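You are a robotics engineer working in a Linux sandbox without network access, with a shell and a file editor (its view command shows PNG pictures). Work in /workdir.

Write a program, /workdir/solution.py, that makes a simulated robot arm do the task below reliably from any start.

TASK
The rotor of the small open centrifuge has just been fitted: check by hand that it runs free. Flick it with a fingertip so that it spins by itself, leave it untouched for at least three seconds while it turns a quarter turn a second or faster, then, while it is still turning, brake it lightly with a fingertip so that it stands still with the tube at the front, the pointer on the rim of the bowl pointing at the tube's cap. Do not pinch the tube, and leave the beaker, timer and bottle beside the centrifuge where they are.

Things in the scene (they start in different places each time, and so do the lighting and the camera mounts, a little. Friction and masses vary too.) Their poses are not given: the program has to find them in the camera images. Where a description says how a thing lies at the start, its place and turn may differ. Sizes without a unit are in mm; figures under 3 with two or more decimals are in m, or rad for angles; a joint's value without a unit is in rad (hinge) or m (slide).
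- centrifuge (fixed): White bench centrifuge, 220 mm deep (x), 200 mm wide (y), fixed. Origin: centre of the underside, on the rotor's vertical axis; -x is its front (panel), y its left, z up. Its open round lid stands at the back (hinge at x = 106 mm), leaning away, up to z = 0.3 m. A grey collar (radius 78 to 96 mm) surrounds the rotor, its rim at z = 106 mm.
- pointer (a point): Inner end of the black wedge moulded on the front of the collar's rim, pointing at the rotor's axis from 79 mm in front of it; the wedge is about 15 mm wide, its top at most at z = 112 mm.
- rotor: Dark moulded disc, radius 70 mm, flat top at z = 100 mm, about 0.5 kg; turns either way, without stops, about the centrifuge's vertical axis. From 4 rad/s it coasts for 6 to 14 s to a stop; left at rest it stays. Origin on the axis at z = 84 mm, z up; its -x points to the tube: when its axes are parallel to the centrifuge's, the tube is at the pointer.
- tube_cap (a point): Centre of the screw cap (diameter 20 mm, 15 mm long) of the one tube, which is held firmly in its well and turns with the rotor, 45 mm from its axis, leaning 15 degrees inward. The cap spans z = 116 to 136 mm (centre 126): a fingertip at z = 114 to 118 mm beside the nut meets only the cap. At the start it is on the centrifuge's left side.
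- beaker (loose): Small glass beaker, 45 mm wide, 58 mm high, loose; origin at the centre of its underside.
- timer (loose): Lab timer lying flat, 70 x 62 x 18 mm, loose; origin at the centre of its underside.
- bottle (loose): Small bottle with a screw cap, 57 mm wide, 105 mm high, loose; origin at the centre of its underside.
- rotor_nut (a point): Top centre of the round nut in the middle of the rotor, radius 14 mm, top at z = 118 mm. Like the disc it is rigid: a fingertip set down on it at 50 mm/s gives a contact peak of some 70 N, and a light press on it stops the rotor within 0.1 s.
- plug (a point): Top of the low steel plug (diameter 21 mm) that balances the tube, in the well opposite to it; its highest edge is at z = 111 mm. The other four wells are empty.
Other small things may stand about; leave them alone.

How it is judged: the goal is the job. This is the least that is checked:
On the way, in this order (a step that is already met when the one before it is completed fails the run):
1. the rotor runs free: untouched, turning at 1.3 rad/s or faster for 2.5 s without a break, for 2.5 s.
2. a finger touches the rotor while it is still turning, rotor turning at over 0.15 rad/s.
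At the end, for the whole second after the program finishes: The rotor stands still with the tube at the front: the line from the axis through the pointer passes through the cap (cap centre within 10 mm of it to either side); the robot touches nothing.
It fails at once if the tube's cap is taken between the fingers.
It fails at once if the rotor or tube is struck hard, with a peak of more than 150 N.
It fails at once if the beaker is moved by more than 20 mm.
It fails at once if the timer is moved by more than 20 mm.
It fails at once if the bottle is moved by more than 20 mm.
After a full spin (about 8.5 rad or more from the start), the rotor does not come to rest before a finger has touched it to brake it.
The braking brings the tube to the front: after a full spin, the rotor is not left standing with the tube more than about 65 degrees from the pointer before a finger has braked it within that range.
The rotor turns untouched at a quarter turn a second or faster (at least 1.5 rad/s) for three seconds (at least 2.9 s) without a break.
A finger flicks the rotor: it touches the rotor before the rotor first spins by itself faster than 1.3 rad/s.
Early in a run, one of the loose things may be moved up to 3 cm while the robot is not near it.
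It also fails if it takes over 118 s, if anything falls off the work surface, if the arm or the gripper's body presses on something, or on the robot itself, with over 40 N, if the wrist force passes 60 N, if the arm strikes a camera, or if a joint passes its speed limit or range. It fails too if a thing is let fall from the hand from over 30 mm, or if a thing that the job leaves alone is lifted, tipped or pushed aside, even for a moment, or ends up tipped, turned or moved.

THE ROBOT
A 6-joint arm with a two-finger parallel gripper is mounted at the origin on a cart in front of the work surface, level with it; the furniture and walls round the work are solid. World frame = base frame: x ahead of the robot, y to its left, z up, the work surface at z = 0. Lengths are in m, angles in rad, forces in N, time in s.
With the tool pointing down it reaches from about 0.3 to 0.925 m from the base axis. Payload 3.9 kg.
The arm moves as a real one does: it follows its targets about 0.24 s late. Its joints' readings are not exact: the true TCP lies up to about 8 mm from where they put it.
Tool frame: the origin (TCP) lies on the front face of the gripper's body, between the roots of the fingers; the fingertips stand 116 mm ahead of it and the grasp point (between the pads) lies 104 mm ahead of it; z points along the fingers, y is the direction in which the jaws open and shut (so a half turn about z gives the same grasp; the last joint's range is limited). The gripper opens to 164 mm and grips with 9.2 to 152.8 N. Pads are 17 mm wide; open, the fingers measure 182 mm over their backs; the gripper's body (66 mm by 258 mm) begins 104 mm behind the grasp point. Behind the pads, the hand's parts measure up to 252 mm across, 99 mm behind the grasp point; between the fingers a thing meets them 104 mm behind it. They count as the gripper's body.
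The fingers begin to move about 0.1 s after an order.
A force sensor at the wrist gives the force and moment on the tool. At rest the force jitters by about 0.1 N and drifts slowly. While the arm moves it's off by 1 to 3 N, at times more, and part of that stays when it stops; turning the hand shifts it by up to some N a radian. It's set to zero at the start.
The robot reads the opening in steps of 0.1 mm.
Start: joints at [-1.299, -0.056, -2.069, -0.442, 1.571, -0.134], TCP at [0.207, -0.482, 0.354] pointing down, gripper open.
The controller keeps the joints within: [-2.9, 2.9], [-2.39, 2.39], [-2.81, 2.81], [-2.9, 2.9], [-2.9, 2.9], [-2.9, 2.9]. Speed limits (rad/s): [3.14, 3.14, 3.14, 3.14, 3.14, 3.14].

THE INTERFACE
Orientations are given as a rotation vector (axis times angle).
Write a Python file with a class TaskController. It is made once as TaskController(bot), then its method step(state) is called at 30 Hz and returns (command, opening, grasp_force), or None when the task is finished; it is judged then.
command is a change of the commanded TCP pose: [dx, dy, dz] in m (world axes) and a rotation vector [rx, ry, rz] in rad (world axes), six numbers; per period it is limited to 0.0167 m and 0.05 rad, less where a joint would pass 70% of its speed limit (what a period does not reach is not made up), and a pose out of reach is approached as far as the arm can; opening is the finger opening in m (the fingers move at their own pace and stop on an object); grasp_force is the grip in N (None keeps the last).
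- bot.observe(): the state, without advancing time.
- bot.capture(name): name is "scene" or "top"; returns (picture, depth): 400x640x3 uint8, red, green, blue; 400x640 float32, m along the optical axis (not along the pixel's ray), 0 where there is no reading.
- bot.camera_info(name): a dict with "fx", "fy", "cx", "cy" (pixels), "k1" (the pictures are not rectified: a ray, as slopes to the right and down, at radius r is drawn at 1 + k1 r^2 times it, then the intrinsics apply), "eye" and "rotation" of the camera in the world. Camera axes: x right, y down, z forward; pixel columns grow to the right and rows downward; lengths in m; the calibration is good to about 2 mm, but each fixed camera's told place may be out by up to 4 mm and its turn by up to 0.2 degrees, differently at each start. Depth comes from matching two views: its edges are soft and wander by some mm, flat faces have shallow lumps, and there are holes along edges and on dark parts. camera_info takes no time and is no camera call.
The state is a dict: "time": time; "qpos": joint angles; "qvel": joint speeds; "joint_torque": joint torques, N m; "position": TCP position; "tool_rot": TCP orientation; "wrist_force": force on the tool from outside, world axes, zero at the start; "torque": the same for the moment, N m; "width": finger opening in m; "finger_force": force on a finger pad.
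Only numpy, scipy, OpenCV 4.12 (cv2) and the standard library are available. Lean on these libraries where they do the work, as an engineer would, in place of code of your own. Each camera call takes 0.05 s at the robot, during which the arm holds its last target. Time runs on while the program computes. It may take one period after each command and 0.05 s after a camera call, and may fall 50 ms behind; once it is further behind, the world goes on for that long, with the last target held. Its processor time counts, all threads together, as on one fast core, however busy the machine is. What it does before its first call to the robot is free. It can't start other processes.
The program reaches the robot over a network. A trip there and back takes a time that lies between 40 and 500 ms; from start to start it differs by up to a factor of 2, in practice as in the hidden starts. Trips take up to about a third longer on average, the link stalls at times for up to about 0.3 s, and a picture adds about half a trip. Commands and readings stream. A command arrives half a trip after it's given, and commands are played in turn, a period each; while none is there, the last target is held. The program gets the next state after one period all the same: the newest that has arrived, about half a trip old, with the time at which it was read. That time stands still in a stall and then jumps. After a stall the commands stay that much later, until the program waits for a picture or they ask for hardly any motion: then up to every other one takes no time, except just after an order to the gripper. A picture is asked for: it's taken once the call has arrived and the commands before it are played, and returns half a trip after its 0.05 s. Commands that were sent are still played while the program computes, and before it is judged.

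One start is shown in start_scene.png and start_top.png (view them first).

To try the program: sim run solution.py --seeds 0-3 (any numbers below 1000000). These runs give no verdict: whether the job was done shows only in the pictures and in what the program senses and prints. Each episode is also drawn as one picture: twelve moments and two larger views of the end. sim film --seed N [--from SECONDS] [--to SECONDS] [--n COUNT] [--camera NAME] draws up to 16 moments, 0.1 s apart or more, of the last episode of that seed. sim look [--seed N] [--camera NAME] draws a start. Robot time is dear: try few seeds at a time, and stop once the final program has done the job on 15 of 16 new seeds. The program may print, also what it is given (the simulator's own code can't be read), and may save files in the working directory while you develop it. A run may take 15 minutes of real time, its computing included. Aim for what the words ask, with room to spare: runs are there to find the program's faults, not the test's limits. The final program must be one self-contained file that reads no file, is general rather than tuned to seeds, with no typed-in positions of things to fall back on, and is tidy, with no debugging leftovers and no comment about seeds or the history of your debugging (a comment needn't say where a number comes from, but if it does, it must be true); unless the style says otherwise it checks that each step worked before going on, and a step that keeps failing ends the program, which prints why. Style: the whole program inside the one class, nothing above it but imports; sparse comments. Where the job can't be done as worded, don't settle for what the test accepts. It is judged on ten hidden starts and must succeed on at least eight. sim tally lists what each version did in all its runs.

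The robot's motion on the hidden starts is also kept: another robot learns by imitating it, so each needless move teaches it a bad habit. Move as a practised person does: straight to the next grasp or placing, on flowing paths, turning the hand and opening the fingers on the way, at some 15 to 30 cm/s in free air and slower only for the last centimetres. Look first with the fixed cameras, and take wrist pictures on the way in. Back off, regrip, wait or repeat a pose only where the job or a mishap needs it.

View /workdir/start_scene.png

View /workdir/start_top.png

```bash
cd /workdir; ls -la; sim --help; sim run --help; sim look --help; sim film --help; nproc; python3 -V
```

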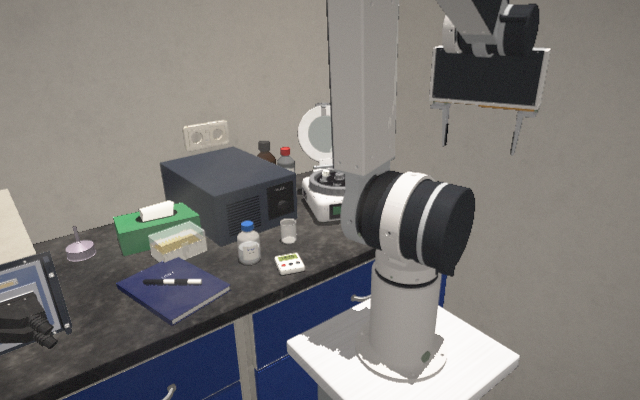

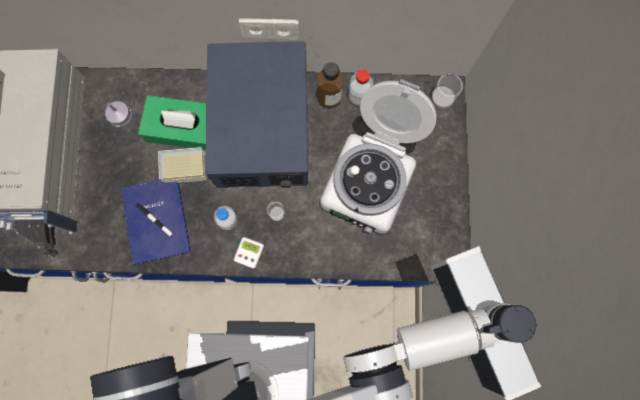

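```text
total 688
drwxr-xr-x  3 agent agent   4096 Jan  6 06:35 .
drwxr-xr-x 23 root  root    4096 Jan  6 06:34 ..
drwxr-xr-x  2 agent agent   4096 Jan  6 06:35 pics
-rw-r--r--  1 agent agent 380414 Jan  1  1970 start_scene.png
-rw-r--r--  1 agent agent 309301 Jan  1  1970 start_top.png
usage: sim [-h] {run,look,film,tally} ...

positional arguments:
  {run,look,film,tally}

options:
  -h, --help            show this help message and exit
usage: sim run [-h] [--seeds SEEDS] [--film] program

positional arguments:
  program

options:
  -h, --help     show this help message and exit
  --seeds SEEDS
  --film
usage: sim look [-h] [--seed SEED] [--camera CAMERA]

options:
  -h, --help       show this help message and exit
  --seed SEED
  --camera CAMERA
usage: sim film [-h] [--seed SEED] [--from START] [--to STOP] [--n N]
                [--camera CAMERA]

options:
  -h, --help       show this help message and exit
  --seed SEED
  --from START
  --to STOP
  --n N
  --camera CAMERA
4
Python 3.13.15
```

```bash
cd /workdir; for s in 1 2 3 4 5 6; do sim look --seed $s --camera top; done; ls pics; sim tally
cat > probe.py <<'E'
import numpy as np, pickle, time
class TaskController:
    def __init__(s,bot):
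        s.bot=bot; s.n=0
        d={}
        s.d=d
        print(bot.observe())
        for c in ('top','scene'):
            t=bot.observe()['time']
            d[c]=bot.capture(c); d[c+'i']=bot.camera_info(c)
            print(c,t,bot.observe()['time'],d[c+'i'])
        for k in range(3):
            t=bot.observe()['time']
            d['top%d'%k]=bot.capture('top'); print(t,bot.observe()['time'])
        import glob
        pickle.dump(d,open('cap%d.pkl'%len(glob.glob('cap*.pkl')),'wb'))
        print([a for a in dir(bot) if a[0]!='_'])
    def step(s,st):
        s.n+=1
        print(round(st['time'],3),end=' ')
        if s.n>30: return None
        return np.zeros(6),0.164,None
E
sim run probe.py --seeds 0
```

```text
picture: /workdir/pics/look_1.png
picture: /workdir/pics/look_2.png
picture: /workdir/pics/look_3.png
picture: /workdir/pics/look_4.png
picture: /workdir/pics/look_5.png
picture: /workdir/pics/look_6.png
look_1.png
look_2.png
look_3.png
look_4.png
look_5.png
look_6.png
no runs yet
seed 0: ran (5.87 s)
  peaks (forces smoothed over 0.04 s; joint_speed as a share of its limit): {'wrist_N': 0.04, 'joint_speed': 0.0}
  printed:
    {'time': 0.0, 'qpos': array([-1.29920402, -0.0562339 , -2.06953768, -0.44137442,  1.57080093,
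           -0.13421024]), 'qvel': array([ 0.001705  , -0.00141818, -0.00340949, -0.00157573, -0.00283142,
           -0.00024267]), 'joint_torque': array([ 1.91330666e-02, -3.11727310e+01,  2.96701331e+01, -7.85554387e+00,
           -1.09990727e-02,  9.49287600e-03]), 'position': array([ 0.20715516, -0.4821004 ,  0.35372321]), 'tool_rot': array([-2.62289322e+00,  1.72781248e+00,  1.33681805e-03]), 'wrist_force': array([0., 0., 0.]), 'torque': array([-4.15078871e-05, -5.84029232e-04,  3.53285356e-04]), 'finger_force': 0.0, 'width': 0.16408}
    top 0.0 0.4917 {'fx': 516.9349359037556, 'fy': 516.9349359037556, 'cx': 314.88530086141986, 'cy': 206.3814988566981, 'k1': -0.048887155151104957, 'eye': array([ 0.22272192, -0.15727668,  1.38182174]), 'rotation': array([-2.10349323,  2.10889079, -0.23354077])}
    scene 0.4917 1.175 {'fx': 437.1334954928962, 'fy': 437.1334954928962, 'cx': 323.7218226543785, 'cy': 199.2273785108687, 'k1': 0.002576823670296868, 'eye': array([-0.40669866,  0.48553714,  0.58428202]), 'rotation': array([-0.9818108 ,  2.05983777, -1.32553881])}
    1.175 1.85
    1.85 2.4833
    2.4833 3.15
    ['Unreachable', 'camera_info', 'capture', 'observe']
    3.15 3.183 3.217 3.233 3.233 3.267 3.3 3.333 3.367 3.4 3.508 3.542 3.575 3.575 3.575 3.6 3.633 3.667 3.7 3.733 3.767 3.8 3.833 3.867 3.9 3.983 4.017 4.05 4.083 4.142 4.175 
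seed 0 drawn, picture: /workdir/pics/film_1_0.png
1 run
```

```bash
cd /workdir; python3 -c "
import cv2,numpy as np,pickle
im=[cv2.imread(f'pics/look_{s}.png') for s in range(1,7)]
print(im[0].shape)
cv2.imwrite('m.png',np.vstack([np.hstack(im[i:i+2]) for i in (0,2,4)]))
d=pickle.load(open('cap0.pkl','rb'))
p,z=d['top']
cv2.imwrite('a.png',p[...,::-1])
"
```

View /workdir/m.png

View /workdir/pics/film_1_0.png

```text
(400, 640, 3)
```

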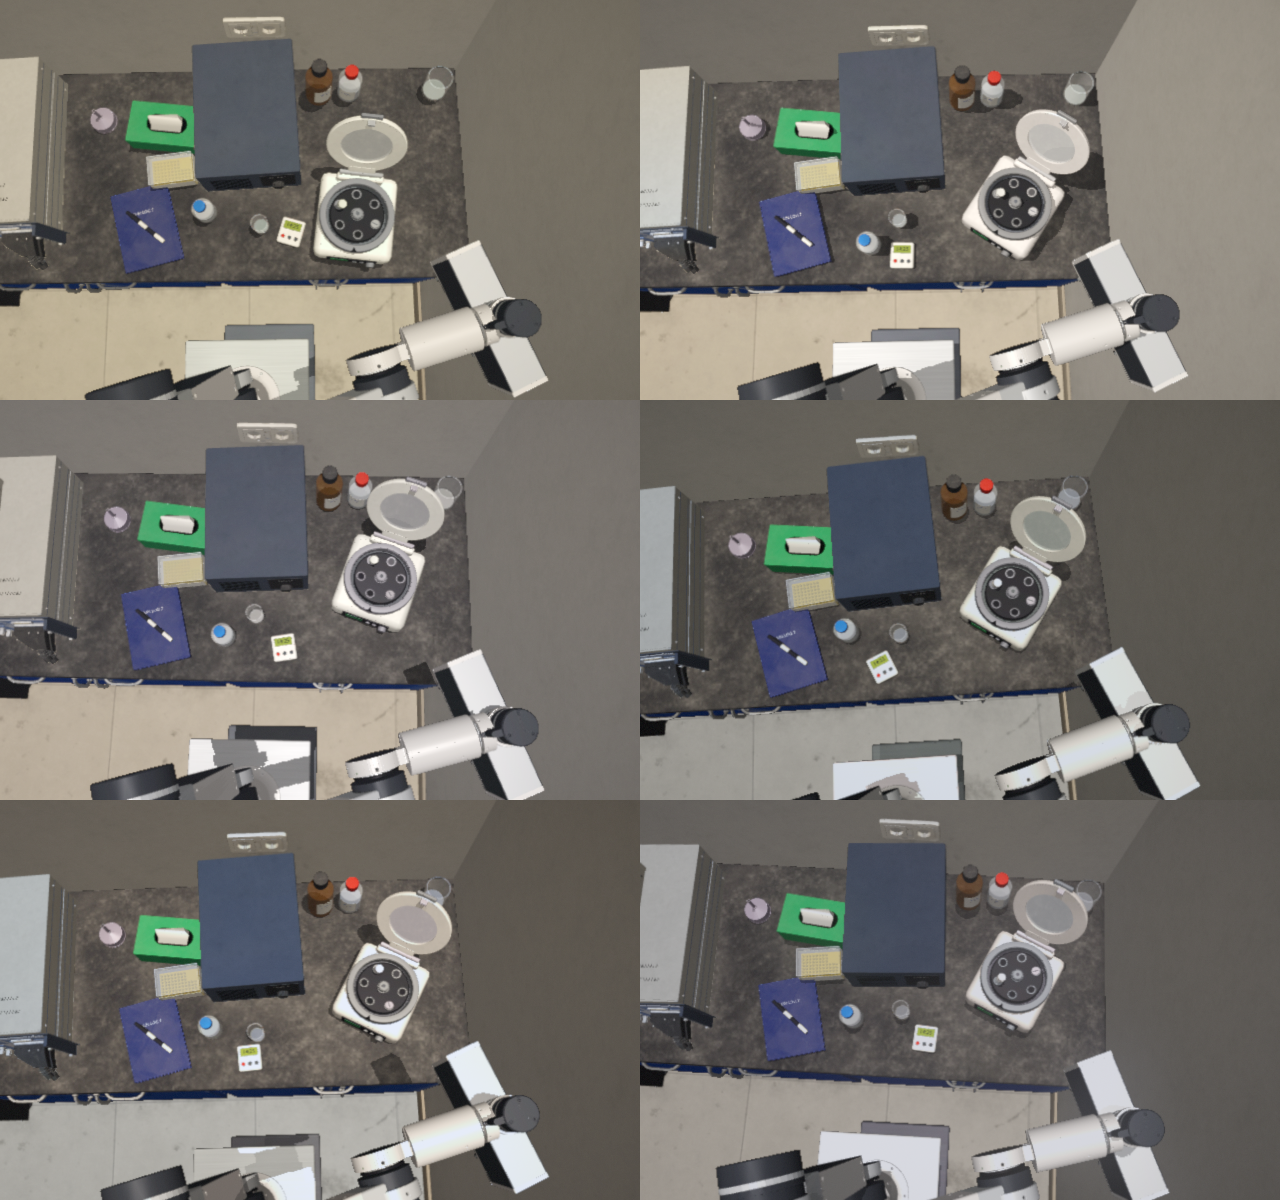

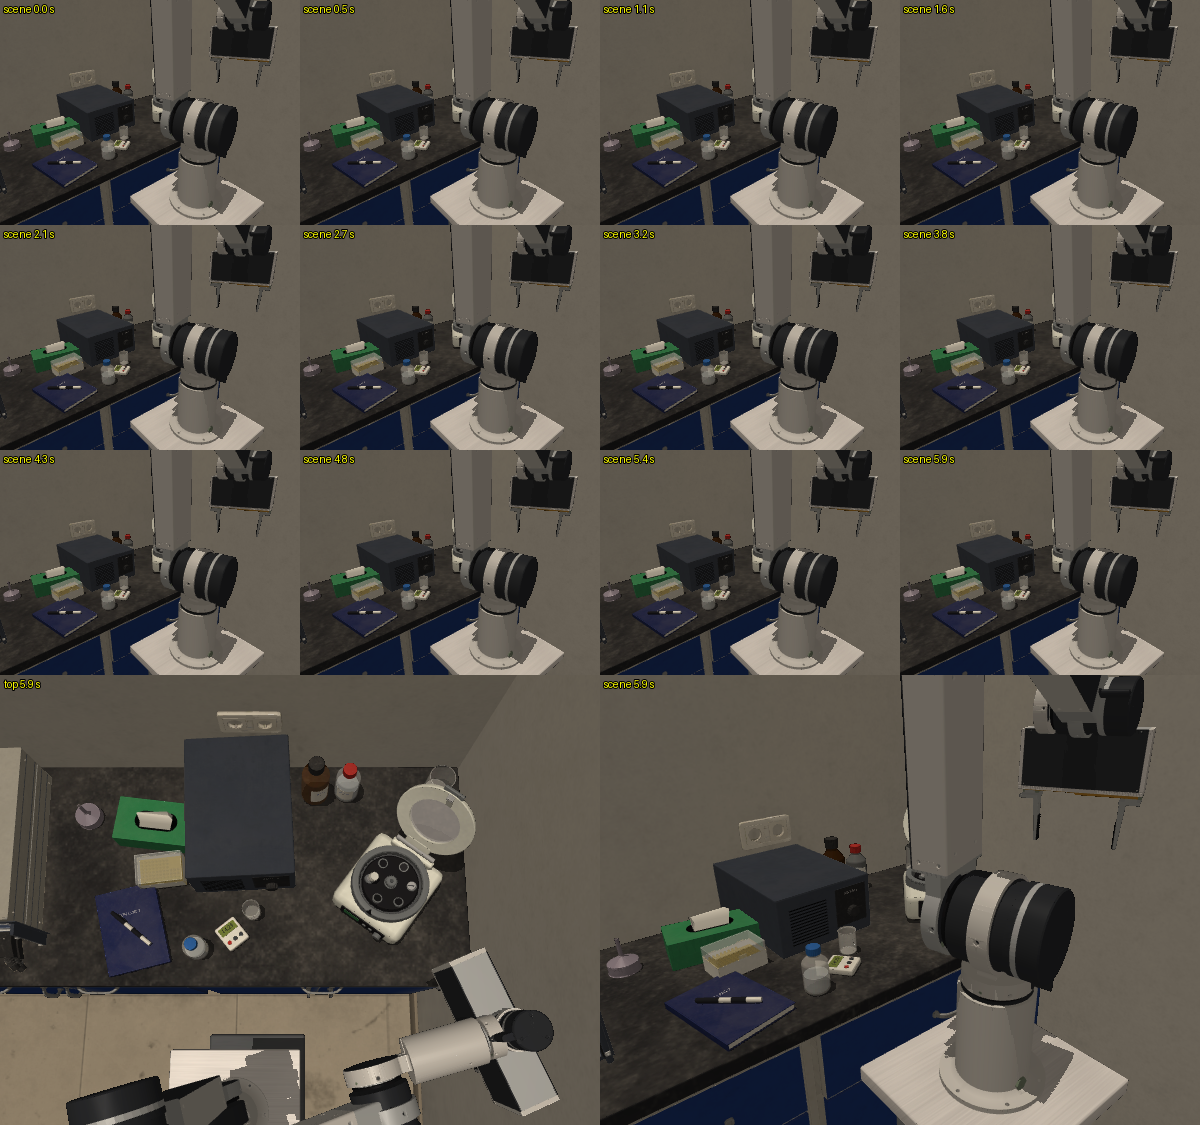

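```bash
cd /workdir; cat > util.py <<'E'
import cv2,numpy as np,pickle
from scipy.spatial.transform import Rotation as R
def proj(c,P):
    q=(P-c['eye'])@R.from_rotvec(c['rotation']).as_matrix()
    s=q[...,:2]/q[...,2:]
    s=s*(1+c['k1']*(s**2).sum(-1,keepdims=True))
    return s*[c['fx'],c['fy']]+[c['cx'],c['cy']]
def cloud(c,z):
    v,u=np.mgrid[:400,:640]
    d=np.stack([(u-c['cx'])/c['fx'],(v-c['cy'])/c['fy']],-1);s=d
    for _ in range(5): s=d/(1+c['k1']*(s**2).sum(-1,keepdims=True))
    return (np.dstack([s,np.ones((400,640))])*z[...,None])@R.from_rotvec(c['rotation']).as_matrix().T+c['eye']
def rect(c,img,ctr,z,half,res,it=cv2.INTER_CUBIC):
    a=np.arange(-half,half,res)
    X,Y=np.meshgrid(ctr[0]-a,ctr[1]-a,indexing='ij')
    uv=proj(c,np.dstack([X,Y,np.full_like(X,z)])).astype('f4')
    return cv2.remap(img,uv[...,0],uv[...,1],it)
E
python3 -c "
from util import *
d=pickle.load(open('cap0.pkl','rb'));c=d['topi'];p,z=d['top']
P=cloud(c,z);H=np.where(z>0,P[...,2],0).astype('f4')
a=rect(c,p,(.58,-.33),.103,.2,.0005)[...,::-1]
h=rect(c,H,(.58,-.33),.103,.2,.0005,0)
h=cv2.applyColorMap(np.clip((h-.06)/.1*255,0,255).astype('u1'),cv2.COLORMAP_JET)
f=cv2.applyColorMap(np.clip(H/.6*255,0,255).astype('u1'),cv2.COLORMAP_JET)
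f=np.hstack([cv2.resize(f,(800,500)),cv2.resize(p[...,::-1],(800,500))])
cv2.imwrite('a.png',np.vstack([np.hstack([cv2.convertScaleAbs(a,alpha=1.5),h]),f]))
for uv in [(260,100),(330,85),(362,80),(470,150),(520,150),(600,200),(470,120),(480,270),(520,380),(430,340),(560,100)]: print(uv,P[uv[1],uv[0]].round(3))
"
```

View /workdir/a.png

```text
(260, 100) [ 0.771 -0.021  0.163]
(330, 85) [ 0.806 -0.199  0.175]
(362, 80) [ 0.84  -0.284  0.135]
(470, 150) [ 0.62  -0.53   0.214]
(520, 150) [ 0.588 -0.61   0.31 ]
(600, 200) [ 0.407 -0.61   0.599]
(470, 120) [ 0.671 -0.515  0.277]
(480, 270) [ 0.307 -0.442  0.498]
(520, 380) [ 0.126 -0.495  0.502]
(430, 340) [ 0.194 -0.333  0.575]
(560, 100) [ 0.616 -0.61   0.51 ]
```

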